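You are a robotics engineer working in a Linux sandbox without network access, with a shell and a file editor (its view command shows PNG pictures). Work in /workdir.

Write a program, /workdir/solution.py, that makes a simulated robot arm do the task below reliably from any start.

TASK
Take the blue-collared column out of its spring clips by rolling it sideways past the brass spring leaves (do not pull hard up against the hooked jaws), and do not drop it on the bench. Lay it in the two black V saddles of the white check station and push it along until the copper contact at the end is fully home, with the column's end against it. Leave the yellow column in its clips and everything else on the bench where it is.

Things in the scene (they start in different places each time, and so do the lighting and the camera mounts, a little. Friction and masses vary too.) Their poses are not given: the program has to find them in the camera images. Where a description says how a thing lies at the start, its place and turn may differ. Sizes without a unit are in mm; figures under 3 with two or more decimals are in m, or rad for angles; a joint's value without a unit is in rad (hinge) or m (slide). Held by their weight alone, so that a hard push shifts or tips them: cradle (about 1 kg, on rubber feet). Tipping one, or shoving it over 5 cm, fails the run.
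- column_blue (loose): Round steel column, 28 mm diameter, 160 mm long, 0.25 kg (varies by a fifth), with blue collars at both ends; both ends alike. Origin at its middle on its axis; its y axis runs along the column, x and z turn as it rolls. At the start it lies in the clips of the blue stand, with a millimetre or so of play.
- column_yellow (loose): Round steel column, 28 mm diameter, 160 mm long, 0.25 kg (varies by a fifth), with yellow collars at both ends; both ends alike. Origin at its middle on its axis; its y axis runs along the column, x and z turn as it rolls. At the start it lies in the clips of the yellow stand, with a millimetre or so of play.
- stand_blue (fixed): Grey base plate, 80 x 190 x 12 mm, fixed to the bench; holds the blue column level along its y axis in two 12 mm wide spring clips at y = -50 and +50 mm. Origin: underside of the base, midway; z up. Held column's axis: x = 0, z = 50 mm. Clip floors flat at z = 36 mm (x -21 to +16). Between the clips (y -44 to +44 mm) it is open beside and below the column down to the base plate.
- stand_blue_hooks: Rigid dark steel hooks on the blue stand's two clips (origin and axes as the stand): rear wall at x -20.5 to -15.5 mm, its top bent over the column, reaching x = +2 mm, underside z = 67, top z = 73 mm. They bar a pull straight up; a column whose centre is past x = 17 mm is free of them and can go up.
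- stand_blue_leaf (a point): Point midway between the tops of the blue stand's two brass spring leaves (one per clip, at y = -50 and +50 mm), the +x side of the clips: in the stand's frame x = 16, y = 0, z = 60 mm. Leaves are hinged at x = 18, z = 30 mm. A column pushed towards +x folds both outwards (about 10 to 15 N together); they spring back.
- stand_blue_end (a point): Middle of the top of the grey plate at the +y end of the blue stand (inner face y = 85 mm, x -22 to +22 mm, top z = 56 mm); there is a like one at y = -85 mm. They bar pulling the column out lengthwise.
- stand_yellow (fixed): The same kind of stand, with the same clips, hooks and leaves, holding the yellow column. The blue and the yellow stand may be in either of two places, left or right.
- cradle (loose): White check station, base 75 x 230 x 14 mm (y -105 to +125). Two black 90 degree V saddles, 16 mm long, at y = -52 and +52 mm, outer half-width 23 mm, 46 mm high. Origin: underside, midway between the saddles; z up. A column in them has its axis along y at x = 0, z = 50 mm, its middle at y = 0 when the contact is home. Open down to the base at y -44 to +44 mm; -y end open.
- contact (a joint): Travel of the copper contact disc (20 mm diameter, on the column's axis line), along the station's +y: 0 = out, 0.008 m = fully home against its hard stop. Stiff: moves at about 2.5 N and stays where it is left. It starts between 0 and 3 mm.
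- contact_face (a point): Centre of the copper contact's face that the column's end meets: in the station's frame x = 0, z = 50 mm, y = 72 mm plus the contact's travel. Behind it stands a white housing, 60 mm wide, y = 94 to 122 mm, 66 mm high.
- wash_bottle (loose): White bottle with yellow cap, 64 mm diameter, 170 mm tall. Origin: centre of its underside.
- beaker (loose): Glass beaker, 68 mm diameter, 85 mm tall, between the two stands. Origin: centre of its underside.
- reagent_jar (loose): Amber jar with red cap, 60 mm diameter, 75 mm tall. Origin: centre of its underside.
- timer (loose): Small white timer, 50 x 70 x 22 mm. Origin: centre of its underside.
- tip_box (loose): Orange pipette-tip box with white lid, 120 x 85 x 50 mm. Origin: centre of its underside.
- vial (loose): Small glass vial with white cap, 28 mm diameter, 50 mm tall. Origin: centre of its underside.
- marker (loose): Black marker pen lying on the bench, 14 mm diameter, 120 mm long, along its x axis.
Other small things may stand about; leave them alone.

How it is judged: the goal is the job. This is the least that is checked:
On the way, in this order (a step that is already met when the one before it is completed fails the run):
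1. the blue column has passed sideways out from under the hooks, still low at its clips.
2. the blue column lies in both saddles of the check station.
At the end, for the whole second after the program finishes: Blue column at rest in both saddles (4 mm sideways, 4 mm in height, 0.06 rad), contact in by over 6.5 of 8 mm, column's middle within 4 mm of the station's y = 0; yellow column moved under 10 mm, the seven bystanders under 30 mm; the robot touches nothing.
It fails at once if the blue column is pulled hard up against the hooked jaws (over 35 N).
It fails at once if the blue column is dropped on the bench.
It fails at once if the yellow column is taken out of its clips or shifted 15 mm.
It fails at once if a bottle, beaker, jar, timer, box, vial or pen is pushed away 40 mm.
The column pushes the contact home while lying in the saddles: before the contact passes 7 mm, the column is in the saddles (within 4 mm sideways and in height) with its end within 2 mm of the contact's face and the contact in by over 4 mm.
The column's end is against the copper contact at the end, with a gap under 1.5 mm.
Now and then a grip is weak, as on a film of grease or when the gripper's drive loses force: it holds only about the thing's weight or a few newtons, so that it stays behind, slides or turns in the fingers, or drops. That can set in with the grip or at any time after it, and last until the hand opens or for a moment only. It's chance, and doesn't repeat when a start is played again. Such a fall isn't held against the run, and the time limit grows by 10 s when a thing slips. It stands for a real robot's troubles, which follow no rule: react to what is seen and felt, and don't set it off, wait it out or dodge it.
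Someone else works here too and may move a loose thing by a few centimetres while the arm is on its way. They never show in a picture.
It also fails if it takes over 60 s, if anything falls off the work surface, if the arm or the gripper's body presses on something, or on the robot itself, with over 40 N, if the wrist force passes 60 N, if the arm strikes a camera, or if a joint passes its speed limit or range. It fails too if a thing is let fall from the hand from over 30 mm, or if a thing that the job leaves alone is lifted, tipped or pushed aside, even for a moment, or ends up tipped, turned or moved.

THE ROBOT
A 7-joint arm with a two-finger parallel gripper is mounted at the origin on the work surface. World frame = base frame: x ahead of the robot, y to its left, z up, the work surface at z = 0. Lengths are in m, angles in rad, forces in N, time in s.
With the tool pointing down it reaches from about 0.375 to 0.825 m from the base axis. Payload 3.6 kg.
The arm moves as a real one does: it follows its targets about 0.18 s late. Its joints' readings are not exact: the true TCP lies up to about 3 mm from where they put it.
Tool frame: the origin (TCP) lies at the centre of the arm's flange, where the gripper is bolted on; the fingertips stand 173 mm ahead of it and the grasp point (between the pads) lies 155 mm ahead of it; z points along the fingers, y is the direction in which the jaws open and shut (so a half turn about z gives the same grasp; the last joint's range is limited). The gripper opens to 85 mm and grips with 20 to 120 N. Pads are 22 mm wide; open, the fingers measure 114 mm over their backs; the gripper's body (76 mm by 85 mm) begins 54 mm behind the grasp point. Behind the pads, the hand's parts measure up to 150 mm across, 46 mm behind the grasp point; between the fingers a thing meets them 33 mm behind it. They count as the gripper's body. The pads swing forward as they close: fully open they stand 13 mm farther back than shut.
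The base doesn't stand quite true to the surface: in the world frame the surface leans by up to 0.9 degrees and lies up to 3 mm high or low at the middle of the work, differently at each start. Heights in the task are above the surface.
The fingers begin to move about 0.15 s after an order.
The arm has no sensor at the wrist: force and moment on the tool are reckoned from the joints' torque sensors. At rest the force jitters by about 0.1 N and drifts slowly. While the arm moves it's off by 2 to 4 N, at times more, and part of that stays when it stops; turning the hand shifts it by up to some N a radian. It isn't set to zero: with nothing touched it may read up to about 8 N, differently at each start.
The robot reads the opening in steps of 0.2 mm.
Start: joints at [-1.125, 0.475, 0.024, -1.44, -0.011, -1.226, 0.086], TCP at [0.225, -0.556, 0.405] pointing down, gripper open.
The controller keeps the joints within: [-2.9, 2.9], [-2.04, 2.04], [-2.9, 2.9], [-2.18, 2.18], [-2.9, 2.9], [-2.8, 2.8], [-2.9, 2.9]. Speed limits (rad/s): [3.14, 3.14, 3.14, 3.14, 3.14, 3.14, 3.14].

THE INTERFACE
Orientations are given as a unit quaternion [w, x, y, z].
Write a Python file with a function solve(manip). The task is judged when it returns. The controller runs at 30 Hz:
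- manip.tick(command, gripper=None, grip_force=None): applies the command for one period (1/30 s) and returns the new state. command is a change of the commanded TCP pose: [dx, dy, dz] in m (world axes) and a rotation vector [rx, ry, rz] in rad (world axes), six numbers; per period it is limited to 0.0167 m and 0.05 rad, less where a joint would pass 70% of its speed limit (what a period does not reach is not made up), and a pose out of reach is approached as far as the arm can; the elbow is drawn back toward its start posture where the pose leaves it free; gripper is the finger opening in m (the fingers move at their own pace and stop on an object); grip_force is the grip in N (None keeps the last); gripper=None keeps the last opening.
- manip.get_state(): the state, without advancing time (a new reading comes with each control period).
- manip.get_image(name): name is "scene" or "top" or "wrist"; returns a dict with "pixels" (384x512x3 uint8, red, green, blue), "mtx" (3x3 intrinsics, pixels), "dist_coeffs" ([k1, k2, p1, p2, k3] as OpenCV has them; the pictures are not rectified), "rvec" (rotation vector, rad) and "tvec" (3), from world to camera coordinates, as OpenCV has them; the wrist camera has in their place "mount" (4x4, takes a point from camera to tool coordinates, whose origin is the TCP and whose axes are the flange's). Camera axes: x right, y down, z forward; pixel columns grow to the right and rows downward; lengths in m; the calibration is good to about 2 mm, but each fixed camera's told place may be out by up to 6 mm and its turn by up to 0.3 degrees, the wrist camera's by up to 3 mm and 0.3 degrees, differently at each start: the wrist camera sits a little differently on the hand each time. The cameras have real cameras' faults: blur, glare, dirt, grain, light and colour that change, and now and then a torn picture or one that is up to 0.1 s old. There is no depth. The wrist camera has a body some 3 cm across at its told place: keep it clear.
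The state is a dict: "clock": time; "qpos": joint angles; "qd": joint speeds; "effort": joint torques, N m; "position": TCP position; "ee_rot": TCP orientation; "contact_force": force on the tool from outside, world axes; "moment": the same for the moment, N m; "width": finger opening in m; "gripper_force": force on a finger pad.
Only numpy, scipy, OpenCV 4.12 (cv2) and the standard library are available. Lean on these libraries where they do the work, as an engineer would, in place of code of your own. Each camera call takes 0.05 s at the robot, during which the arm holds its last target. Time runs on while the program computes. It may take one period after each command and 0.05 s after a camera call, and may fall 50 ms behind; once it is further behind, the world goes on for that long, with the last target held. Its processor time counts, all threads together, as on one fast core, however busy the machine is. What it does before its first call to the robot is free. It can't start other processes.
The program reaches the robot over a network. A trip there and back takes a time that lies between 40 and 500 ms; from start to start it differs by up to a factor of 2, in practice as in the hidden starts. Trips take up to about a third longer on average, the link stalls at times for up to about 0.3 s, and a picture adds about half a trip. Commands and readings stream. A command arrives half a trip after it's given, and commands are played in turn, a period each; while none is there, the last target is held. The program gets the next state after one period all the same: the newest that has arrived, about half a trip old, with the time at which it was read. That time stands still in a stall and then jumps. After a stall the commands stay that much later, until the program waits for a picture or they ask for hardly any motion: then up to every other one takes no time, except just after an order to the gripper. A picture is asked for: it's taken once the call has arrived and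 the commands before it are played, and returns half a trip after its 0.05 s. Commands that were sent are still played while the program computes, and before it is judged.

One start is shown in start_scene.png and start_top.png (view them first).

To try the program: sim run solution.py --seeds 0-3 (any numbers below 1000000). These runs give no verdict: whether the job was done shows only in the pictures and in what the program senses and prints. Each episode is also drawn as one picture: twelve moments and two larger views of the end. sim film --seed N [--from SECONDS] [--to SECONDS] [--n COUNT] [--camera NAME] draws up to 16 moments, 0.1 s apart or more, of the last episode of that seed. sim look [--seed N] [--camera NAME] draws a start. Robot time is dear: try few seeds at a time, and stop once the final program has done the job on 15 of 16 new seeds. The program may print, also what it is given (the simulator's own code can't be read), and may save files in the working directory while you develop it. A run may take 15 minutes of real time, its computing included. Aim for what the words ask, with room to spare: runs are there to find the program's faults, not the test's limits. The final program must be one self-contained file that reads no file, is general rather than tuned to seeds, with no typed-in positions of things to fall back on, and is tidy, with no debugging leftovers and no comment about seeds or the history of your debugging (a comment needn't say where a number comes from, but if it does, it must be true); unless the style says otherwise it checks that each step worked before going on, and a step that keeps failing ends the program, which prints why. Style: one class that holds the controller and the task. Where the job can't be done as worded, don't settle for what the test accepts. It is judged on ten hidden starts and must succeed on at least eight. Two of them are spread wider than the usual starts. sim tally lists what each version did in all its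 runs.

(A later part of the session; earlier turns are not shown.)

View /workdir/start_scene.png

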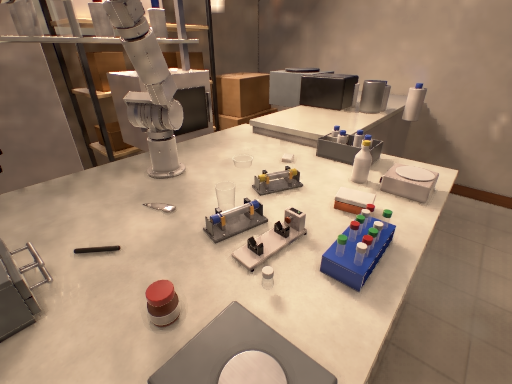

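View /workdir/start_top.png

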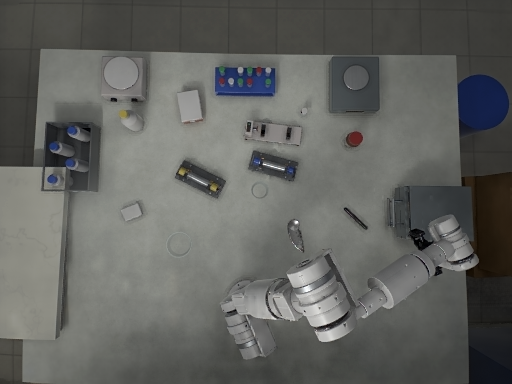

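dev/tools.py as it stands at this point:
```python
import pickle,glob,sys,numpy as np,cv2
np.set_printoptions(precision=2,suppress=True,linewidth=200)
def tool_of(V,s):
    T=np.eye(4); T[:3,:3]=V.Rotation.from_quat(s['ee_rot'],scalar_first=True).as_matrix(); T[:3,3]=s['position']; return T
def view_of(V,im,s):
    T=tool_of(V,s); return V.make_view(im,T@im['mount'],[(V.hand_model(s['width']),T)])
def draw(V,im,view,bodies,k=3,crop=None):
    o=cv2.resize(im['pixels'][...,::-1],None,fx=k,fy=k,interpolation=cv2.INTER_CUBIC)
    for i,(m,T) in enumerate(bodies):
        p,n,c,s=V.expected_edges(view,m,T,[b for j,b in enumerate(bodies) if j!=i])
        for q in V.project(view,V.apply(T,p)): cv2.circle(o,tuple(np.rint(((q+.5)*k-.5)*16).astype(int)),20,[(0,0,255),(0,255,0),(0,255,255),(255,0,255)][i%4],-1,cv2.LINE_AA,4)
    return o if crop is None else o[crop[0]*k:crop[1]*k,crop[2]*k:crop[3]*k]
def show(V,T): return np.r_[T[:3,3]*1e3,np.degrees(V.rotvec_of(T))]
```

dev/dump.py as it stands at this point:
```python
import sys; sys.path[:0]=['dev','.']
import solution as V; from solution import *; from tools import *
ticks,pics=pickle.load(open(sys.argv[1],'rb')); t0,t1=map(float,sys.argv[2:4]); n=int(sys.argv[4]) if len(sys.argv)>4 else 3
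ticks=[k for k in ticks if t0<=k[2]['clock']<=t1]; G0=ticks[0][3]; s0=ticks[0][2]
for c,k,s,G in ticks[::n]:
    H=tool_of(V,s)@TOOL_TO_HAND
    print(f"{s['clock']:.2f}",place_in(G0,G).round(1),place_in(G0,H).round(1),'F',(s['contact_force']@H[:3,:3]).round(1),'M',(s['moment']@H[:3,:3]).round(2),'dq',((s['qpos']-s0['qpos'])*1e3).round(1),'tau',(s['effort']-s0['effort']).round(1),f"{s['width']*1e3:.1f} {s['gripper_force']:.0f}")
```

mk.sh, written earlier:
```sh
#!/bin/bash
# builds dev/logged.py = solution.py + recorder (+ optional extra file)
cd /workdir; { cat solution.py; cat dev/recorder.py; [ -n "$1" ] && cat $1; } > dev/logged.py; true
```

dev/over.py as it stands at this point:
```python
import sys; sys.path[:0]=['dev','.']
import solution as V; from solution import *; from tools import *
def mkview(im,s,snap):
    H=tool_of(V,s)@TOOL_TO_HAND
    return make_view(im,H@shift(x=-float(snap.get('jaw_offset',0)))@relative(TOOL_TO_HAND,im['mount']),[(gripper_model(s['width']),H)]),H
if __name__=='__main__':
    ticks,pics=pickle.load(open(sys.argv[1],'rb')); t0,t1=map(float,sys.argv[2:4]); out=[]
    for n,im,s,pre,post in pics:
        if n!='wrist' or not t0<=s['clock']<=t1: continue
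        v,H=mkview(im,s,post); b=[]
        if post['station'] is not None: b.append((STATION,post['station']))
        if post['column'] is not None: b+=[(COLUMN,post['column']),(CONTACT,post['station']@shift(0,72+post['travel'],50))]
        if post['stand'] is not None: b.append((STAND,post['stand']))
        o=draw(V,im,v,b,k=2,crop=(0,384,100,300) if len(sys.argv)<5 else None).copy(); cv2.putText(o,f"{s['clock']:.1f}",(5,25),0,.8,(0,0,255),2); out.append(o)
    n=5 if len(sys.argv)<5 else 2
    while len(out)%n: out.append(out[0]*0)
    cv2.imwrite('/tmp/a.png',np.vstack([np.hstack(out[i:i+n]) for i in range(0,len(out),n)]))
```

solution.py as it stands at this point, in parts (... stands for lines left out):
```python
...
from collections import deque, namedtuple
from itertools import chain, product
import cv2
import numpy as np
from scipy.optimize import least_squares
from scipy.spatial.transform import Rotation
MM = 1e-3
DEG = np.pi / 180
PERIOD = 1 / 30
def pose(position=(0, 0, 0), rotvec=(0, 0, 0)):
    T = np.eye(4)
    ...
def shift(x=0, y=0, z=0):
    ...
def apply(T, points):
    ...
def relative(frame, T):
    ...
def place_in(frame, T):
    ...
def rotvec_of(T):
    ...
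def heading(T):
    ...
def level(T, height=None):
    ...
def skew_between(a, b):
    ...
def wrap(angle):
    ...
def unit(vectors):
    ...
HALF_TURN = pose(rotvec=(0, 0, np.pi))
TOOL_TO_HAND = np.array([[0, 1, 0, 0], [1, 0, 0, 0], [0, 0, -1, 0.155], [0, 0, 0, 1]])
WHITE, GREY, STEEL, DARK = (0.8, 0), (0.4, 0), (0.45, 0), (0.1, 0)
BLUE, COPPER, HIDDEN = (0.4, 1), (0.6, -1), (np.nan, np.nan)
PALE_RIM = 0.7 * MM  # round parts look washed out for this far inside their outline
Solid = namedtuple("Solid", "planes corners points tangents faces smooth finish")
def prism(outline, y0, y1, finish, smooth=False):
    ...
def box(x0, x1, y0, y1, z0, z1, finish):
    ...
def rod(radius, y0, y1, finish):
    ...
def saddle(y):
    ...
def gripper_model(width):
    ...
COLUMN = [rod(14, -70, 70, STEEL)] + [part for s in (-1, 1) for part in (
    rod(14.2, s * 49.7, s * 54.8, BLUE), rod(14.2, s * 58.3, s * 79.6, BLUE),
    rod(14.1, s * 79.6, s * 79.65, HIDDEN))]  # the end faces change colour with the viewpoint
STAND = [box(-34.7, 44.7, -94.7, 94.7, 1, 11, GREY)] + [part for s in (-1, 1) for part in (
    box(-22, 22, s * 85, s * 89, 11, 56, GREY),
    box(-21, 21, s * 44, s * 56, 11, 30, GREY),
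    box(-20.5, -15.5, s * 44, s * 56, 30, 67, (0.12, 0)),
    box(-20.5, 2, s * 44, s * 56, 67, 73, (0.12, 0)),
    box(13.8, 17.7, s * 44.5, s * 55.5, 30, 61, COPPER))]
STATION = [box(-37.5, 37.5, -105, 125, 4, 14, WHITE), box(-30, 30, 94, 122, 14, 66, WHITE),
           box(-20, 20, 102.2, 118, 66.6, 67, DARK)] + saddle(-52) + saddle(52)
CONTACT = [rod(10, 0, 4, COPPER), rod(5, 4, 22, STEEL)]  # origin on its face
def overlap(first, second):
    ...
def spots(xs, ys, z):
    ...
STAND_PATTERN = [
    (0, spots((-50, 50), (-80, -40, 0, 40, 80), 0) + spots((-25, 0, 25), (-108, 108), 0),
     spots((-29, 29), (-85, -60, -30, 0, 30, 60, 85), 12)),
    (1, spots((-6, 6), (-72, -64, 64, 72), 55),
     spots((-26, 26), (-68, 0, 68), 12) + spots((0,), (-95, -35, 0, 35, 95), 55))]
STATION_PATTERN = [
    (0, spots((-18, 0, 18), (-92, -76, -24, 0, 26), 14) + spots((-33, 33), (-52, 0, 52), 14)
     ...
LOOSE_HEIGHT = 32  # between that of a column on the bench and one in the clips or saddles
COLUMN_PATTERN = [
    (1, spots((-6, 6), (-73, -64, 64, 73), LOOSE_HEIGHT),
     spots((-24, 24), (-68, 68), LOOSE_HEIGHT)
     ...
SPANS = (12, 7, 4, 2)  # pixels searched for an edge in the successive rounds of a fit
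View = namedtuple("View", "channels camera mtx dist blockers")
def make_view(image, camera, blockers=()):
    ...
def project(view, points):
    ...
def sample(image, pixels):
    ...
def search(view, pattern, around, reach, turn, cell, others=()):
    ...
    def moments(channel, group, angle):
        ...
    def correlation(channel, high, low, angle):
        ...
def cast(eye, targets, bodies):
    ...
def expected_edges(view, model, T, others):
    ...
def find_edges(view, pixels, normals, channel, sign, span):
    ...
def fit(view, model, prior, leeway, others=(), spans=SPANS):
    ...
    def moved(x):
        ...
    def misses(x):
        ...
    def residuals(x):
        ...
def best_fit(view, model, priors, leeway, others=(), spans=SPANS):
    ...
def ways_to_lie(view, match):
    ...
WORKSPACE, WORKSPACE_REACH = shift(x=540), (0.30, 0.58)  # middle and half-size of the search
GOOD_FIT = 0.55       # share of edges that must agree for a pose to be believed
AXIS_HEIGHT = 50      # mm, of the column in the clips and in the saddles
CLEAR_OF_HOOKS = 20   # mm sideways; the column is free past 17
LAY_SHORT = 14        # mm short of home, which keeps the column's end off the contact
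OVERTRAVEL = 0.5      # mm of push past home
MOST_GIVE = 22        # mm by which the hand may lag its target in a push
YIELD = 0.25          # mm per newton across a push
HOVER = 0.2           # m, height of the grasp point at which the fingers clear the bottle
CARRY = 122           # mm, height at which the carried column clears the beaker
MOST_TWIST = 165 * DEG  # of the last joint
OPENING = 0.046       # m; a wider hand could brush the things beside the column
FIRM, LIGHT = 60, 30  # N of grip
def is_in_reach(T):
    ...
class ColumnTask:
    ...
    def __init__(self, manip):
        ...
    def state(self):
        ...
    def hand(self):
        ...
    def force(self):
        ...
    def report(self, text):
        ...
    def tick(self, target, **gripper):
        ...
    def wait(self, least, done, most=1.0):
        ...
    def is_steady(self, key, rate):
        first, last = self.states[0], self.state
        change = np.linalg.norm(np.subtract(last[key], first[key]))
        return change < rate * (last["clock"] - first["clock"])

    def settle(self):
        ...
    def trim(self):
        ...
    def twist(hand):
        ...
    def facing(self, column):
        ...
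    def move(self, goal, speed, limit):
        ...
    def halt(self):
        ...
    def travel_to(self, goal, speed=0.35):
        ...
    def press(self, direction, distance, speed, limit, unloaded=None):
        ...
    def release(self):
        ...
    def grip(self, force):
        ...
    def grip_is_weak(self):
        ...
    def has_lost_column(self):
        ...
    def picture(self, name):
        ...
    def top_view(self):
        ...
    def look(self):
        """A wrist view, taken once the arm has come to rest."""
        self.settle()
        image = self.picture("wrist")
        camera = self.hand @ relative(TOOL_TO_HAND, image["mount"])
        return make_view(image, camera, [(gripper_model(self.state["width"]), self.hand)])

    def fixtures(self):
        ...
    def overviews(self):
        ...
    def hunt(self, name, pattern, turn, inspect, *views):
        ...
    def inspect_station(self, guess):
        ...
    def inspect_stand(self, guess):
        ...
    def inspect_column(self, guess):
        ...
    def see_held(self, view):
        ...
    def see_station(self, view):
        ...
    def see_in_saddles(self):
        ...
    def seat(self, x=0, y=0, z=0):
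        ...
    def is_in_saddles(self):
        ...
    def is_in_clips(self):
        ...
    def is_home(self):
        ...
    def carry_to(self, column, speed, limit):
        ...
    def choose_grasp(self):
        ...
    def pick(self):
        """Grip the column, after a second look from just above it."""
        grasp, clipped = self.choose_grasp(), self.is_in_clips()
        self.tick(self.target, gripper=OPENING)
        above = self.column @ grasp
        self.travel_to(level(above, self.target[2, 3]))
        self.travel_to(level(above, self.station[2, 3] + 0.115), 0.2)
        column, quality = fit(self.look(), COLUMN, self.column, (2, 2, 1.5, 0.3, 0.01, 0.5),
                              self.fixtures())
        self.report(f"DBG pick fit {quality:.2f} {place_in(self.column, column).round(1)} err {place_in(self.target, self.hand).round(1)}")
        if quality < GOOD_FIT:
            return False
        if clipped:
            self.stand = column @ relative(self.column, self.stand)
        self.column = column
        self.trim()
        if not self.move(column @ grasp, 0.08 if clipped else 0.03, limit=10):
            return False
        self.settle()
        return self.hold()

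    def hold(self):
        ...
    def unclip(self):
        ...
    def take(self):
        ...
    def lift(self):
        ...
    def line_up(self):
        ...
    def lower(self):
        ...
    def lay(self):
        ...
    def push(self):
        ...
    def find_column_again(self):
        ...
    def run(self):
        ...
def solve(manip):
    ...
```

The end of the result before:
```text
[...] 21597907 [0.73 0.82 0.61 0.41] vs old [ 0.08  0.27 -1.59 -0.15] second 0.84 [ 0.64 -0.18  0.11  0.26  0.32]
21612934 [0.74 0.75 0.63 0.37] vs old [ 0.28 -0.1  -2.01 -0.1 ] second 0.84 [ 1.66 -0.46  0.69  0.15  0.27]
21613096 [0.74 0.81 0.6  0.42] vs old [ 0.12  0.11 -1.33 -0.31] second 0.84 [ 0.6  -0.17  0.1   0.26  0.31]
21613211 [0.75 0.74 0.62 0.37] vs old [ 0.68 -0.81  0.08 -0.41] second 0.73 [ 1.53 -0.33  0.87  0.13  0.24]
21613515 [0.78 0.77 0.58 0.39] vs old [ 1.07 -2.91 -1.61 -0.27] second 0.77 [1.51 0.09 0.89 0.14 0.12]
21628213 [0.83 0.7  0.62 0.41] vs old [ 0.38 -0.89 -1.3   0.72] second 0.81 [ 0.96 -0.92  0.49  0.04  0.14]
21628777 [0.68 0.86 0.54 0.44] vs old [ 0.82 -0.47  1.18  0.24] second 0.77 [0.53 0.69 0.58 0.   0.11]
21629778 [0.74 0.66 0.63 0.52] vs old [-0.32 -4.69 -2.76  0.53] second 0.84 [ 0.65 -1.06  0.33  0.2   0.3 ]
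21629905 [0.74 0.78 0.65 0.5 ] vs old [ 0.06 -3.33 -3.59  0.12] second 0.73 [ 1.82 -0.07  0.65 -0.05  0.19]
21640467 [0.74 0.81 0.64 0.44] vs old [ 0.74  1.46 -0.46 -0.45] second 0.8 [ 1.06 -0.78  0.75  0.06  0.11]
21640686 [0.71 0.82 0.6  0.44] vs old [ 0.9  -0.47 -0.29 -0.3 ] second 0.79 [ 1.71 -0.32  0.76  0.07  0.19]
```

```bash
cd /workdir; cat > dev/t7.py <<'E'
import sys; sys.path[:0]=['dev','.']
import solution as V; from solution import *; from tools import *
D=[]
for f in sorted(glob.glob('data/run_*.pkl')):
    ticks,pics=pickle.load(open(f,'rb')); t=np.array([k[2]['clock'] for k in ticks]); r=[]
    for p in pics[1:]:
        i=np.searchsorted(t,p[2]['clock']-.06)-1
        r.append(np.linalg.norm(p[2]['position']-ticks[i][2]['position'])*1e3)
    D+=r
    if '21562184' in f:
        for k in ticks:
            if 5.7<k[2]['clock']<7: print(round(k[2]['clock'],2),place_in(k[3],tool_of(V,k[2])@TOOL_TO_HAND))
        print(pics[2][2]['clock'],pics[2][2]['position'],np.round(r,1))
print(np.percentile(D,[50,75,90,97,100]))
ticks,pics=pickle.load(open('data/run_21562184.pkl','rb'))
cv2.imwrite('/tmp/a.png',cv2.resize(np.hstack([pics[i][1]['pixels'][...,::-1] for i in (2,3)]),None,fx=2,fy=2))
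E
python3 dev/t7.py
```

View /tmp/a.png

```text
5.73 [  3.92 -23.06  -1.67]
5.77 [  2.47 -18.17  -1.41]
5.8 [  1.2  -13.51  -1.18]
5.83 [-0.14 -8.86 -0.97]
5.87 [-1.34 -4.79 -0.77]
5.9 [-2.41 -1.42 -0.62]
5.94 [-3.27  1.43 -0.48]
5.97 [-3.4   2.62 -0.38]
6.0 [-3.27  3.06 -0.32]
6.03 [-2.94  3.28 -0.24]
6.07 [-2.55  3.28 -0.17]
6.1 [-2.16  3.15 -0.12]
6.13 [-1.78  2.95 -0.08]
6.17 [-1.39  2.69 -0.04]
6.21 [-0.88  2.28 -0.01]
6.22 [-0.67  2.09 -0.  ]
6.28 [0.03 1.45 0.01]
6.3 [0.4  1.09 0.02]
6.33 [0.93 0.55 0.03]
6.37 [ 1.51 -0.03  0.03]
6.4 [ 2.11 -0.65  0.03]
6.44 [ 2.95 -1.55  0.03]
6.47 [ 3.36 -2.19  0.05]
6.51 [ 3.7  -2.74  0.1 ]
6.54 [ 3.41 -2.55  0.11]
6.57 [ 2.95 -2.05  0.09]
6.92 [-1.35  2.27  0.  ]
6.95 [-0.9   1.77  0.  ]
6.98 [-0.45  1.27  0.61]
6.725 [0.53 0.29 0.35] [1.2 5.9 0.6 0.3 0.4 0.7 0.4 0.2 0.2]
[0.41 0.76 1.79 3.2  5.91]
```

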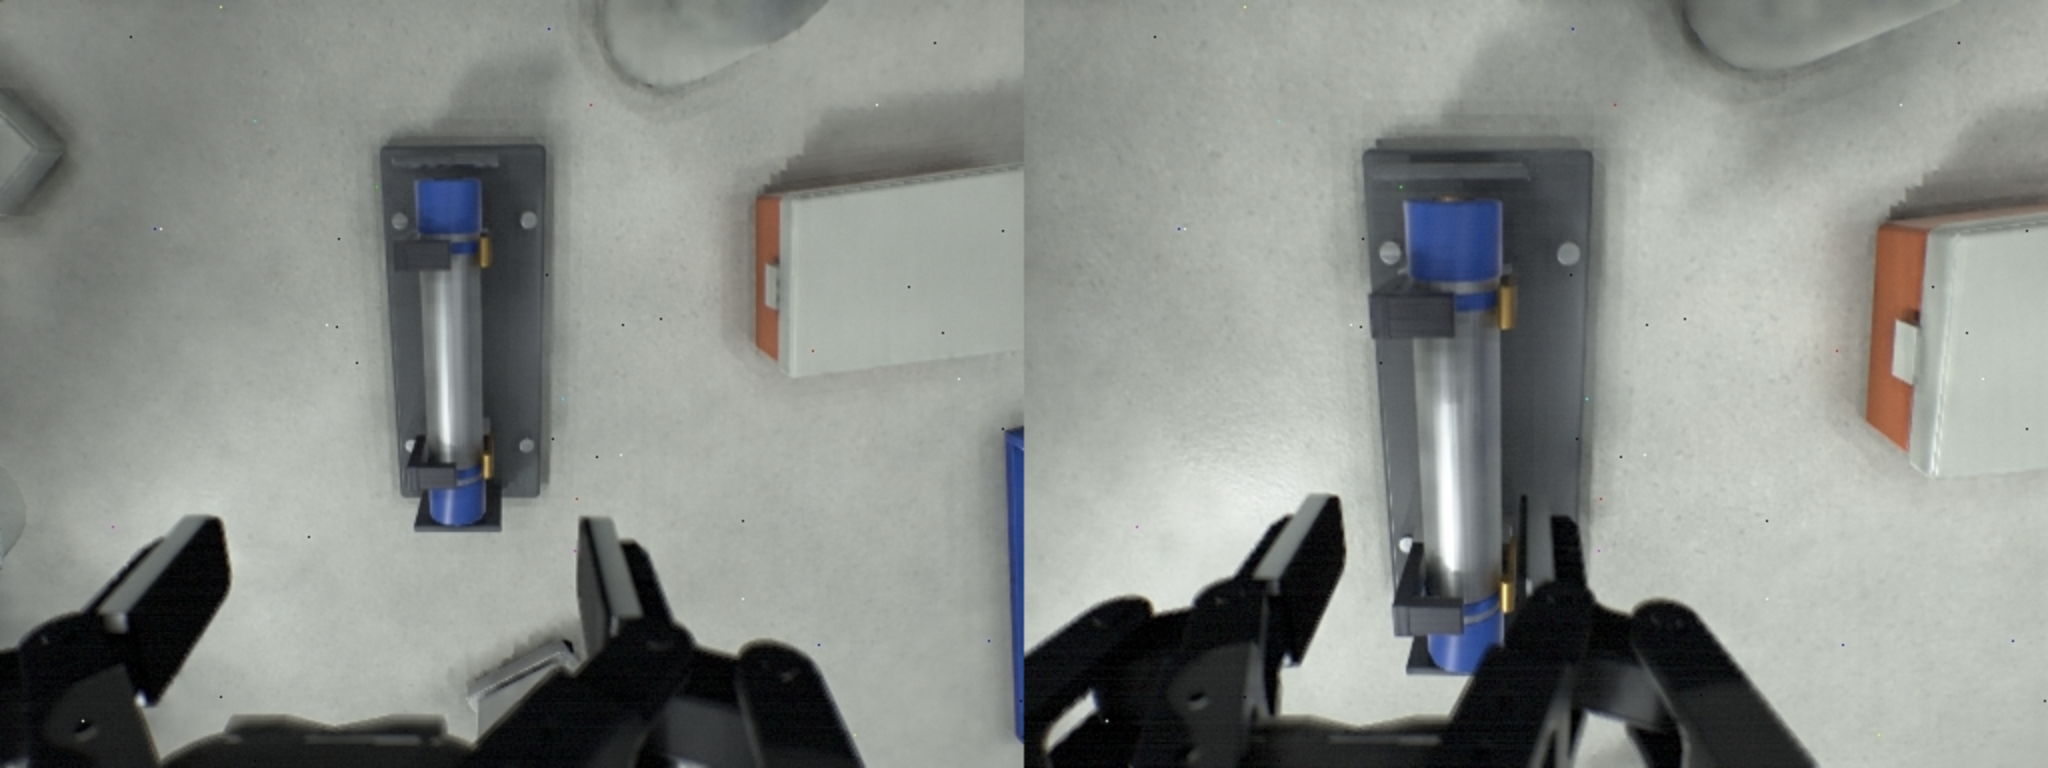

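```bash
cd /workdir; python3 - <<'E'
s=open('solution.py').read()
def rep(a,b):
    global s
    assert s.count(a)==1,a
    s=s.replace(a,b)
rep('''        first, last = self.states[0], self.state
        change = np.linalg.norm(np.subtract(last[key], first[key]))
        return change < rate * (last["clock"] - first["clock"])
''','''        spread = np.linalg.norm(np.ptp([state[key] for state in self.states], axis=0))
        return spread < rate * (self.state["clock"] - self.states[0]["clock"])
''')
rep('''        """A wrist view, taken once the arm has come to rest."""
        self.settle()
        image = self.picture("wrist")
''','''        """A wrist view with the arm at rest; it is taken again if the arm was still swaying."""
        self.settle()
        for _ in range(3):
            before = self.hand
            image = self.picture("wrist")
            if np.linalg.norm(place_in(before, self.hand)) < 1.5:
                break
''')
rep("self.column, (2, 2, 1.5, 0.3, 0.01, 0.5),","self.column, (3, 3, 1.5, 0.3, 0.01, 0.5),")
open('solution.py','w').write(s)
E
sed -i "s/^MODES=.*/MODES=[('carry',.15),('carry',.4),('carry',.7),('carry',.985),('lift',68),('lift',85)]/" dev/inject.py
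dev/mk.sh dev/inject.py; time sim run dev/logged.py --seeds 203,206-212 > /tmp/o.txt; grep -vE "station fit|stand fit|grip 0|lower|held fit|printed" /tmp/o.txt
```

```text
seed 203: stopped at 60.00 s: out of time (60.0 s, 3.06 s of it while the program computed)
  peaks (forces smoothed over 0.04 s; joint_speed as a share of its limit): {'wrist_N': 21.23, 'joint_speed': 0.23}; upsets: ['cradle was moved 23 mm at 3.3 s']
    INJECT ('lift', 85)
      8.3 s  DBG grasp 0 True 0
     10.1 s  DBG pick fit 0.84 [ 1.3 -1.7  0. ] err [-1.2 -1.2 -0.7]
     15.2 s  DBG unclip [21.7  3.1 50.9] [-9.   4.6  9.5]
     16.4 s  INJECT drop at stand [27. -2. 86.] station [-261.  223.   85.]
     18.4 s  the column is not where it should be: looking for it
     20.5 s  DBG column fit 0.82 2 [640. 236.  10.] [ -0.   0. -43.]
     23.2 s  DBG column fit 0.79 2 [640. 236.  13.] [  0.  -0. -43.]
     23.2 s  DBG grasp 0 True 45
     25.7 s  DBG pick fit 0.78 [ 0.9 -0.4 -0.1] err [-0.1  0.3 -1. ]
     30.2 s  the column is not where it should be: looking for it
     32.6 s  DBG column fit 0.80 2 [639. 236.  12.] [  0.  -0. -43.]
     34.3 s  DBG column fit 0.79 2 [639. 236.  11.] [  0.  -0. -43.]
     34.3 s  DBG grasp 0 True 45
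     36.4 s  DBG pick fit 0.76 [ 1.1 -0.1  0.8] err [-0.1  0.6  0.7]
     41.0 s  the column is not where it should be: looking for it
     43.6 s  DBG column fit 0.82 2 [639. 236.  11.] [ -0.   0. -43.]
     45.2 s  DBG column fit 0.78 2 [639. 236.  11.] [  0.  -0. -43.]
     45.2 s  DBG grasp 0 True 45
     47.4 s  DBG pick fit 0.79 [ 1.1 -0.3  0.6] err [0.  0.4 0.6]
     52.0 s  the column is not where it should be: looking for it
     54.4 s  DBG column fit 0.81 2 [639. 236.  10.] [ -1.   0. -43.]
     56.0 s  DBG column fit 0.77 2 [639. 236.  12.] [  0.  -0. -43.]
     56.0 s  DBG grasp 0 True 45
     58.1 s  DBG pick fit 0.77 [ 1.1 -0.2  0.5] err [-0.   0.4  0.5]
    /workdir/data/run_21671537.pkl trip 0.061
seed 206: ran (49.48 s, 1.52 s of it while the program computed)
  peaks (forces smoothed over 0.04 s; joint_speed as a share of its limit): {'wrist_N': 19.05, 'joint_speed': 0.31}; upsets: ['cradle was moved 22 mm at 3.2 s']
    INJECT ('carry', 0.15)
      8.0 s  DBG grasp 0 True 0
      9.9 s  DBG pick fit 0.82 [ 2.9 -2.9  0.5] err [-0.2 -1.4 -0.6]
     14.6 s  DBG unclip [21.1  3.2 49. ] [-9.2 -4.2 11. ]
     16.5 s  INJECT drop at stand [ 37. -15. 125.] station [-86. 202. 125.]
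     18.8 s  the column is not where it should be: looking for it
     20.9 s  DBG column fit 0.83 2 [642. 103.  11.] [  0.  -0. -17.]
     23.2 s  DBG column fit 0.84 2 [642. 103.  11.] [  0.  -0. -17.]
     23.2 s  DBG grasp 9 True -15
     25.5 s  DBG pick fit 0.81 [ 0.6 -1.1  0.3] err [ 0.8 -0.3  0.2]
     41.6 s  DBG seat fit 0.86 0.69 [ -0.2 -14.4  50. ] travel 1.6
     46.4 s  DBG pushed [  2.  -10.2  10.7] [-0.1  0.5 -0.2]
     48.0 s  DBG seat fit 0.79 0.69 [-0.1  0.2 49.9] travel 7.9
     48.0 s  done: the contact is in by 7.9 mm
    /workdir/data/run_21670246.pkl trip 0.061
seed 207: ran (45.39 s, 1.37 s of it while the program computed)
  peaks (forces smoothed over 0.04 s; joint_speed as a share of its limit): {'wrist_N': 18.61, 'joint_speed': 0.23}; upsets: ['cradle was moved 16 mm at 2.3 s']
    INJECT ('carry', 0.15)
      6.6 s  DBG grasp 0 True 0
      8.2 s  DBG pick fit 0.66 [ 1.4 -0.5  0.6] err [ 0.  -0.2 -0.3]
     12.9 s  DBG unclip [23.3  0.6 50.7] [-12.9   0.9   9.9]
     15.0 s  INJECT drop at stand [ 53. -41. 120.] station [-230.  295.  122.]
     16.7 s  the column is not where it should be: looking for it
     18.6 s  DBG column fit 0.82 2 [447. 226.  17.] [-2. -0.  7.]
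     20.2 s  DBG column fit 0.79 2 [447. 225.  16.] [-0. -0.  6.]
     20.2 s  DBG grasp 0 True 0
     21.9 s  DBG pick fit 0.78 [ 0.7 -1.2  0.5] err [0.5 0.3 0.3]
     38.1 s  DBG seat fit 0.79 0.67 [  0.  -13.5  50.1] travel -0.1
     42.1 s  DBG pushed [ 0.1 -3.9 -6.1] [-0.4  0.5  0.6]
     43.9 s  DBG seat fit 0.73 0.78 [ 0.1  0.2 50. ] travel 7.8
     43.9 s  done: the contact is in by 7.8 mm
    /workdir/data/run_21668600.pkl trip 0.04
seed 208: ran (50.03 s, 1.43 s of it while the program computed)
  peaks (forces smoothed over 0.04 s; joint_speed as a share of its limit): {'wrist_N': 12.18, 'joint_speed': 0.33}
    INJECT ('carry', 0.7)
      7.2 s  DBG grasp 0 True 0
      9.1 s  DBG pick fit 0.85 [ 1.4 -0.3  0.9] err [-0.3 -0.1 -0.4]
     13.9 s  DBG unclip [22.4  2.5 51.9] [-9.3  2.5  7.5]
     16.6 s  INJECT drop at stand [ 102. -179.  123.] station [-50.  67. 124.]
     17.6 s  the column is not where it should be: looking for it
     20.0 s  DBG column fit 0.87 2 [666.  53.  59.] [ 6. -0. -6.]
     21.7 s  DBG column fit 0.89 2 [666.  53.  59.] [ 6. -0. -6.]
     21.7 s  DBG grasp 0 True 0
     23.4 s  DBG pick fit 0.92 [ 0.  -0.4  0.6] err [0.4 0.3 0.3]
     36.6 s  DBG seat fit 0.85 0.70 [ -0.1 -14.   50. ] travel 2.3
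     41.5 s  DBG pushed [-2.6 -6.4  1.5] [-0.1  0.6  0.1]
     43.6 s  DBG seat fit 0.85 0.69 [-0.1 -0.  49.9] travel 7.3
     46.8 s  DBG pushed [-2.4 -3.5 -3.3] [0.  0.5 0. ]
     48.6 s  DBG seat fit 0.84 0.81 [-0.1 -0.1 49.8] travel 7.7
     48.6 s  done: the contact is in by 7.7 mm
    /workdir/data/run_21670763.pkl trip 0.056
seed 209: ran (27.02 s, 0.97 s of it while the program computed)
  peaks (forces smoothed over 0.04 s; joint_speed as a share of its limit): {'wrist_N': 33.33, 'joint_speed': 0.3}
    INJECT ('lift', 85)
      7.5 s  DBG grasp 0 True 0
      9.2 s  DBG pick fit 0.81 [-0.  -0.9  0.5] err [-0.3 -0.1 -0.3]
     14.0 s  DBG unclip [21.5 -4.3 50.3] [-12.1   0.9   7.6]
     15.4 s  INJECT drop at stand [28. -0. 86.] station [ -84. -331.   86.]
     17.1 s  the column is not where it should be: looking for it
     19.2 s  DBG column fit 0.78 2 [ 685. -379.   15.] [ -0.   0. -21.]
     21.2 s  DBG column fit 0.75 2 [ 684. -379.   18.] [  1.  -0. -20.]
     21.2 s  DBG grasp 0 True 0
     23.0 s  DBG pick fit 0.73 [ 0.1 -0.7 -0. ] err [ 0.1 -0.7  0.3]
     24.9 s  the column is not where it should be: looking for it
     25.6 s  gave up: the hand met something on its way
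    /workdir/data/run_21675886.pkl trip 0.056
seed 210: ran (43.02 s, 1.31 s of it while the program computed)
  peaks (forces smoothed over 0.04 s; joint_speed as a share of its limit): {'wrist_N': 20.81, 'joint_speed': 0.22}; upsets: ['cradle was moved 23 mm at 3.2 s']
    INJECT ('lift', 68)
      7.2 s  DBG grasp 0 True 0
      8.9 s  DBG pick fit 0.83 [-0.1 -1.3  0.3] err [-0.6  0.3 -0.3]
     13.4 s  DBG unclip [21.1 -4.3 50.1] [-12.1  -2.9  12.4]
     14.3 s  INJECT drop at stand [23.  0. 69.] station [-173. -115.   69.]
     14.8 s  the column is not where it should be: looking for it
     16.7 s  DBG column fit 0.89 2 [ 524. -149.   24.] [-1. -0.  6.]
     18.3 s  DBG column fit 0.91 2 [ 524. -150.   26.] [-0. -0.  6.]
     18.3 s  DBG grasp 5 True 0
     20.1 s  DBG pick fit 0.89 [-0.1 -1.2  0.3] err [ 0.6 -0.1  0.3]
     35.8 s  DBG seat fit 0.81 0.70 [ -0.1 -14.2  50. ] travel 1.1
     39.9 s  DBG pushed [ 3.8 -6.   6.9] [-0.1  0.5 -0.3]
     41.6 s  DBG seat fit 0.83 0.74 [ 0.1  0.4 49.9] travel 7.7
     41.6 s  done: the contact is in by 7.7 mm
    /workdir/data/run_21681747.pkl trip 0.04
seed 211: stopped at 60.00 s: out of time (60.0 s, 2.17 s of it while the program computed)
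  peaks (forces smoothed over 0.04 s; joint_speed as a share of its limit): {'wrist_N': 38.0, 'joint_speed': 0.3}; upsets: ['cradle was moved 22 mm at 2.9 s']
    INJECT ('lift', 85)
      6.5 s  DBG grasp 0 True 0
      8.2 s  DBG pick fit 0.80 [ 1.6 -0.9  0.8] err [-0.2 -0.3 -0.3]
     13.2 s  DBG unclip [27.   1.7 50.5] [-10.7  -0.7   9.4]
     14.5 s  INJECT drop at stand [29.  0. 88.] station [-188.  226.   92.]
     15.9 s  the column is not where it should be: looking for it
     17.9 s  DBG column fit 0.72 2 [683. 357.  15.] [ 1.  0. 28.]
     20.2 s  DBG column fit 0.80 2 [684. 356.  16.] [ 1.  0. 28.]
     20.2 s  DBG grasp 0 True 0
     21.9 s  DBG pick fit 0.74 [ 0.2  0.  -0.3] err [ 0.3 -0.9  0.4]
     29.1 s  the column did not come: gripping again
     31.6 s  the column is not where it should be: looking for it
     33.9 s  DBG column fit 0.85 2 [684. 358.  15.] [ 1.  0. 28.]
     35.5 s  DBG column fit 0.79 2 [684. 359.  17.] [ 1.  0. 28.]
     35.5 s  DBG grasp 0 True 0
     37.2 s  DBG pick fit 0.75 [ 0.1 -0.6 -0.1] err [0.3 0.2 0.2]
     44.4 s  the column did not come: gripping again
     46.9 s  the column is not where it should be: looking for it
     49.2 s  DBG column fit 0.82 2 [684. 359.  14.] [-0.  0. 29.]
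     50.8 s  DBG column fit 0.81 2 [684. 360.  17.] [ 1.  0. 28.]
     50.8 s  DBG grasp 0 True 0
     52.5 s  DBG pick fit 0.74 [ 0.1 -0.7 -0.1] err [0.3 0.2 0.2]
     59.7 s  the column did not come: gripping again
    /workdir/data/run_21688291.pkl trip 0.04
seed 212: ran (45.24 s, 1.31 s of it while the program computed)
  peaks (forces smoothed over 0.04 s; joint_speed as a share of its limit): {'wrist_N': 12.78, 'joint_speed': 0.36}
    INJECT ('lift', 68)
      6.9 s  DBG grasp 0 True 0
      8.9 s  DBG pick fit 0.83 [ 0.8 -0.2  1.4] err [-0.3  0.1 -0.4]
     13.8 s  DBG unclip [21.4 -4.6 51.3] [-14.7  -3.5   7.9]
     14.6 s  INJECT drop at stand [26. -0. 68.] station [-104. -146.   66.]
     15.8 s  the column is not where it should be: looking for it
     18.1 s  DBG column fit 0.85 2 [ 578. -178.   19.] [-1. -0. 13.]
     19.7 s  DBG column fit 0.89 2 [ 577. -180.   19.] [-1. -0. 13.]
     19.7 s  DBG grasp 0 True 0
     21.5 s  DBG pick fit 0.89 [-0.   0.2  0.3] err [ 0.2 -0.2  0.1]
     38.3 s  DBG seat fit 0.81 0.82 [ -0.2 -13.8  50. ] travel 0.8
     42.0 s  DBG pushed [ 1.  -3.4  0.3] [-0.2  0.6  0.1]
     43.8 s  DBG seat fit 0.79 0.82 [-0.3  0.3 49.8] travel 7.9
     43.8 s  done: the contact is in by 7.9 mm
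    /workdir/data/run_21683316.pkl trip 0.067
seed 203 drawn, picture: /workdir/pics/film_38_203.png
seed 206 drawn, picture: /workdir/pics/film_38_206.png
seed 207 drawn, picture: /workdir/pics/film_38_207.png
seed 208 drawn, picture: /workdir/pics/film_38_208.png
seed 209 drawn, picture: /workdir/pics/film_38_209.png
seed 210 drawn, picture: /workdir/pics/film_38_210.png
seed 211 drawn, picture: /workdir/pics/film_38_211.png
seed 212 drawn, picture: /workdir/pics/film_38_212.png
8 run

real	5m18.037s
user	0m0.041s
sys	0m0.017s
```

```bash
cd /workdir; cat > dev/t8.py <<'E'
import sys; sys.path[:0]=['dev','.']
import solution as V; from solution import *; from tools import *; from over import mkview
rows=[]
for f,ts in (('21671537',(23.2,25.7,30)),('21675886',(19.2,21.2,23)),('21688291',(20.2,21.9,28))):
    ticks,pics=pickle.load(open(f'data/run_{f}.pkl','rb')); r=[]
    for t in ts:
        n,im,s,pre,post=min(pics,key=lambda p:abs(p[2]['clock']-t)); v,H=mkview(im,s,post)
        o=draw(V,im,v,[(COLUMN,post['column'])],k=1).copy(); cv2.putText(o,f"{s['clock']:.1f}",(5,25),0,.8,(0,0,255),2); r.append(cv2.resize(o,None,fx=1.25,fy=1.25))
    rows.append(np.hstack(r))
cv2.imwrite('/tmp/a.png',np.vstack(rows))
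E
python3 dev/t8.py; grep "held fit" /tmp/o.txt | head -8; python3 dev/dump.py data/run_21675886.pkl 24.2 26 2 | cut -c1-90; python3 dev/dump.py data/run_21688291.pkl 24.5 30 4 | awk '{print substr($0,1,80), $(NF-1), $NF}'
```

View /tmp/a.png

```text
     13.3 s  DBG held fit 0.75 [0.7 0.7 0.5] [ 0.1 -0.  -0.4] w 0.0265 59.0
     15.2 s  DBG held fit 0.73 [0.1 0.8 0.4] [ 0.2 -0.  -0.4] w 0.0265 60.1
     12.6 s  DBG held fit 0.80 [ 0.1  0.4 -0.1] [ 0.1 -0.1 -0.2] w 0.0263 58.8
     14.6 s  DBG held fit 0.74 [-0.4  0.2 -0.9] [ 0.1 -0.1 -0.3] w 0.0263 59.7
     31.3 s  DBG held fit 0.82 [ -0.2  14.6 -16.9] [-0.1  0.   0.1] w 0.0256 60.8
     35.2 s  DBG held fit 0.85 [  0.   14.8 -16.6] [-0.2  0.  -0. ] w 0.0256 59.7
     36.4 s  DBG held fit 0.84 [  0.   14.8 -16.6] [-0.1  0.  -0. ] w 0.0256 59.7
     11.0 s  DBG held fit 0.78 [-1.  -0.8  0.5] [0.  0.1 0.1] w 0.0263 59.0
24.20 [-0.  0.  0.] [ 0.2 -0.   4.8] F [-0.3 -3.3 -1.9] M [-0.06 -0.31  0.61] dq [0. 0. 0.
24.27 [ 0.  -0.  -1.6] [ 0.2 -0.1  3.5] F [ 0.9 -4.7 -2.5] M [-0.09 -0.42  0.8 ] dq [-0.2 
24.33 [ 0.  -0.  -3.2] [ 0.2 -0.1  2.2] F [-0.4 -3.4 -2.2] M [-0.1  -0.41  0.64] dq [-0.3 
24.40 [ 0.  -0.  -4.8] [ 0.2 -0.1  0.9] F [ 0.1 -3.1 -0.3] M [ 0.05 -0.08  0.53] dq [-0.5 
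24.47 [ 0.  -0.1 -6.5] [ 0.2 -0.1 -0.5] F [-1.1 -3.2 -1.5] M [-0.05 -0.3   0.68] dq [-0.6 
24.53 [ 0.  -0.1 -8.3] [ 0.2 -0.1 -2. ] F [-0.7 -4.1 -2.2] M [-0.08 -0.41  0.8 ] dq [-0.8 
24.60 [  0.   -0.1 -10.1] [ 0.2 -0.1 -3.6] F [ 0.2 -2.8 -2.2] M [-0.12 -0.39  0.49] dq [-0
24.67 [  0.   -0.1 -11.9] [ 0.2 -0.1 -5.2] F [ 0.5 -4.  -4. ] M [-0.24 -0.68  0.67] dq [-1
24.73 [  0.   -0.1 -13.8] [ 0.2 -0.1 -6.9] F [-0.5 -3.9 -1.5] M [-0.02 -0.3   0.76] dq [ -
24.80 [  0.   -0.1 -15.6] [ 0.2 -0.3 -7.8] F [-1.8 -2.2  1.8] M [-0.07 -0.43  0.55] dq [ -
24.87 [  0.   -0.1 -17.6] [ 0.4 -0.3 -8.1] F [-6.  -0.8 15. ] M [0.29 0.29 0.61] dq [ -1.3
24.94 [  0.2  -0.2 -13.3] [ 0.6 -0.3 -8.2] F [-9.5 -0.9 22.9] M [0.36 0.92 0.62] dq [ -1.1
25.00 [ 0.4 -0.3 -8.1] [ 0.7 -0.4 -8.4] F [-12.6  -0.6  28.7] M [0.43 1.16 0.69] dq [ -1. 
25.07 [ 0.4 -0.3 -8.1] [ 0.8 -0.5 -8.4] F [-13.   -0.7  30.7] M [0.58 1.2  0.81] dq [ -0.1
25.13 [ 0.4 -0.3 -8.1] [ 0.7 -0.5 -8.4] F [-10.5  -1.1  27.5] M [0.32 0.79 0.66] dq [  1.6
25.20 [ 0.4 -0.3 -7.1] [ 0.6 -0.5 -8.2] F [-6.2 -3.2 20.6] M [0.12 0.19 0.75] dq [  2.6  1
25.27 [ 0.4 -0.3  0.2] [ 0.6 -0.3 -8.1] F [-4.  -3.7 16. ] M [-0.17 -0.24  0.64] dq [  2.1
25.33 [ 0.4 -0.3 13.4] [ 0.5 -0.4 -8.1] F [-2.7 -3.5 14.8] M [ 0.   -0.54  0.78] dq [ -0.4
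25.40 [ 0.4 -0.2 31.2] [ 0.4 -0.8 -7.9] F [ 0.4 -3.4  6. ] M [ 0.15 -0.55  0.76] dq [ -3.2
25.47 [ 0.4 -0.2 52.1] [-1.6 -0.6 -6.2] F [ 1.2 -5.2 -5.2] M [-0.13 -0.51  0.81] dq [-3.9 
25.52 [ 0.1 -0.4 32.3] [-3.2  0.1  1.6] F [-0.3 -4.6 -4.5] M [-0.06 -0.41  0.88] dq [ -4. 
25.61 [-0.2 -0.7 12.4] [-1.5  0.1 20.2] F [-1.3 -2.5 -0.7] M [-0.17 -0.51  0.57] dq [ -4.6
24.50 [-0. -0.  0.] [0.3 1.3 9.3] F [-2.4 -1.5 -1.1] M [-0.19  0.08  0.05] dq [0 45.9 0
24.63 [ 0. -0. -4.] [0.2 1.2 5.3] F [-2.8 -2.   0.1] M [-0.05  0.01  0.01] dq [- 45.9 0
24.77 [ 0.  -0.1 -7.9] [0.3 1.2 1.1] F [-4.5  0.9 -1.1] M [-0.15  0.1   0.31] dq 45.9 0
24.91 [  0.   -0.1 -11.7] [ 0.3  1.2 -2.8] F [-2.  -0.1 -0.3] M [-0.08  0.03  0. 45.9 0
25.04 [  0.   -0.2 -15.4] [ 0.3  1.2 -6.7] F [-2.4 -0.5 -1.8] M [-0.15  0.12  0. 45.9 0
25.17 [  0.   -0.2 -19. ] [  0.3   1.2 -10.3] F [-4.8  0.1 -0.7] M [-0.1   0.07  45.9 0
25.30 [  0.   -0.2 -22.4] [  0.3   1.2 -14.1] F [-3.  -0.8 -0.7] M [-0.1   0.04  45.9 0
25.43 [  0.   -0.3 -25.7] [  0.3   1.2 -17.7] F [-0.7 -1.1 -0.4] M [-0.08  0.04  45.9 0
25.57 [  0.   -0.3 -28.7] [  0.3   1.2 -21.2] F [-3.3  0.3  0.1] M [-0.07  0.    45.9 0
25.70 [  0.   -0.3 -31.5] [  0.3   1.2 -24.5] F [-3.3  0.4 -1.4] M [-0.15  0.12  45.9 0
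25.84 [  0.   -0.3 -34.1] [  0.3   1.2 -27.8] F [-3.5 -1.5  1.1] M [-0.02 -0.08  45.9 0
25.98 [  0.   -0.4 -36.4] [  0.3   1.1 -30.7] F [-2.5  0.4 -0.5] M [-0.04  0.04  45.9 0
26.11 [  0.   -0.4 -38.4] [  0.3   0.7 -33.4] F [-1.   0.1 -2.2] M [-0.13  0.15  45.9 0
26.24 [  0.   -0.4 -40.1] [  0.3   0.1 -35.7] F [-2.1  0.  -1.1] M [-0.07  0.07  45.9 0
26.37 [  0.   -0.4 -41.4] [  0.3  -0.1 -37.6] F [-3.2  0.7 -0.9] M [-0.06  0.07  45.9 0
26.50 [  0.   -0.4 -42.3] [  0.3  -0.2 -39.4] F [-2.7 -0.4 -2.4] M [-0.13  0.18  45.9 0
26.64 [  0.   -0.4 -42.8] [  0.3  -0.2 -40.9] F [-3.1 -0.8 -2.6] M [-0.15  0.18  45.9 0
26.77 [  0.   -0.4 -43. ] [  0.3  -0.2 -42. ] F [-2.7 -0.4 -2.7] M [-0.17  0.21  45.9 0
26.91 [  0.   -0.4 -43. ] [  0.3  -0.2 -42.3] F [-3.3 -0.3  0.7] M [-0.01  0.13  45.9 1
27.04 [  0.   -0.4 -43. ] [  0.3  -0.2 -42.3] F [-3.7  0.1  2. ] M [0.03 0.15 0. 45.9 2
27.18 [  0.   -0.4 -43. ] [  0.3  -0.2 -42.4] F [-4.5  0.6  4.3] M [0.13 0.26 0. 45.9 3
27.30 [  0.   -0.4 -43. ] [  0.6  -0.4 -41.8] F [-9.1  3.  17. ] M [0.16 0.85 0. 41.5 9
27.44 [  0.   -0.4 -43. ] [  0.9  -1.  -40.4] F [-8.9  3.2 34.6] M [0.3  1.48 0. 26.3 64
27.57 [  0.   -0.4 -43. ] [  0.9  -1.1 -40.4] F [-9.4  3.4 34.8] M [0.35 1.58 0. 26.3 64
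27.71 [  0.   -0.4 -43. ] [  0.9  -1.1 -40.4] F [-8.9  4.1 34.3] M [0.45 1.55 0. 26.3 64
27.84 [  0.   -0.4 -43. ] [  0.9  -1.1 -40.4] F [-8.7  4.2 34.1] M [0.5  1.54 0. 26.3 64
28.12 [  0.   -0.4 -42.8] [  0.9  -1.1 -40.4] F [-8.7  4.8 34. ] M [0.55 1.54 0. 26.3 64
28.26 [  0.   -0.4 -40.3] [  0.9  -1.1 -40.4] F [-8.7  4.7 34.1] M [0.55 1.53 0. 26.3 64
28.39 [  0.   -0.3 -35.2] [  0.8  -1.1 -40.3] F [-6.4  3.1 25. ] M [0.3  0.93 0. 26.3 61
28.52 [  0.   -0.2 -29. ] [  0.8  -1.  -40.2] F [-2.5  0.5  8.3] M [-0.07  0.27  26.2 60
28.66 [  0.6  -0.9 -40.9] [ -2.2  -0.9 -39.6] F [-1.4 -0.6 -5.3] M [-0.12  0.2   26.2 59
28.78 [  0.   -0.4 -43. ] [ -2.4  -0.9 -39.3] F [-1.5 -1.2 -2.7] M [-0.03  0.05  26.2 59
28.93 [  0.   -0.4 -43. ] [  0.3  -0.6 -39.8] F [-3.4 -0.5 -2.7] M [-0.02  0.01  26.2 59
29.05 [  0.   -0.4 -43. ] [  0.4  -0.6 -40.1] F [-5.9  0.6  5.4] M [0.1  0.55 0. 26.2 64
29.19 [  0.   -0.4 -43. ] [  0.4  -0.6 -40.1] F [-6.9  0.9  7.7] M [0.11 0.74 0. 26.2 65
29.32 [  0.   -0.4 -43. ] [  0.5  -0.6 -40.1] F [-6.8 -0.3  2. ] M [-0.03  0.6   26.7 39
29.46 [  0.   -0.4 -43. ] [  1.   -0.6 -41.7] F [-2.  -0.1 -1.8] M [-0.09  0.12  45.6 0
29.58 [  0.   -0.4 -43. ] [  0.6  -0.7 -42.3] F [-1.8 -0.5 -0.6] M [-0.13  0.13  45.9 1
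29.72 [  0.   -0.4 -43. ] [  0.7  -0.8 -41.8] F [-7.2  0.3 15.4] M [0.01 0.89 0. 41.5 8
29.86 [  0.   -0.4 -43. ] [  1.3  -1.  -40.3] F [-9.5  0.9 27.9] M [0.09 1.39 0. 26.3 66
29.98 [  0.   -0.4 -43. ] [  1.3  -1.  -40.3] F [-10.5   1.1  28.9] M [0.15 1.58 26.3 66
```

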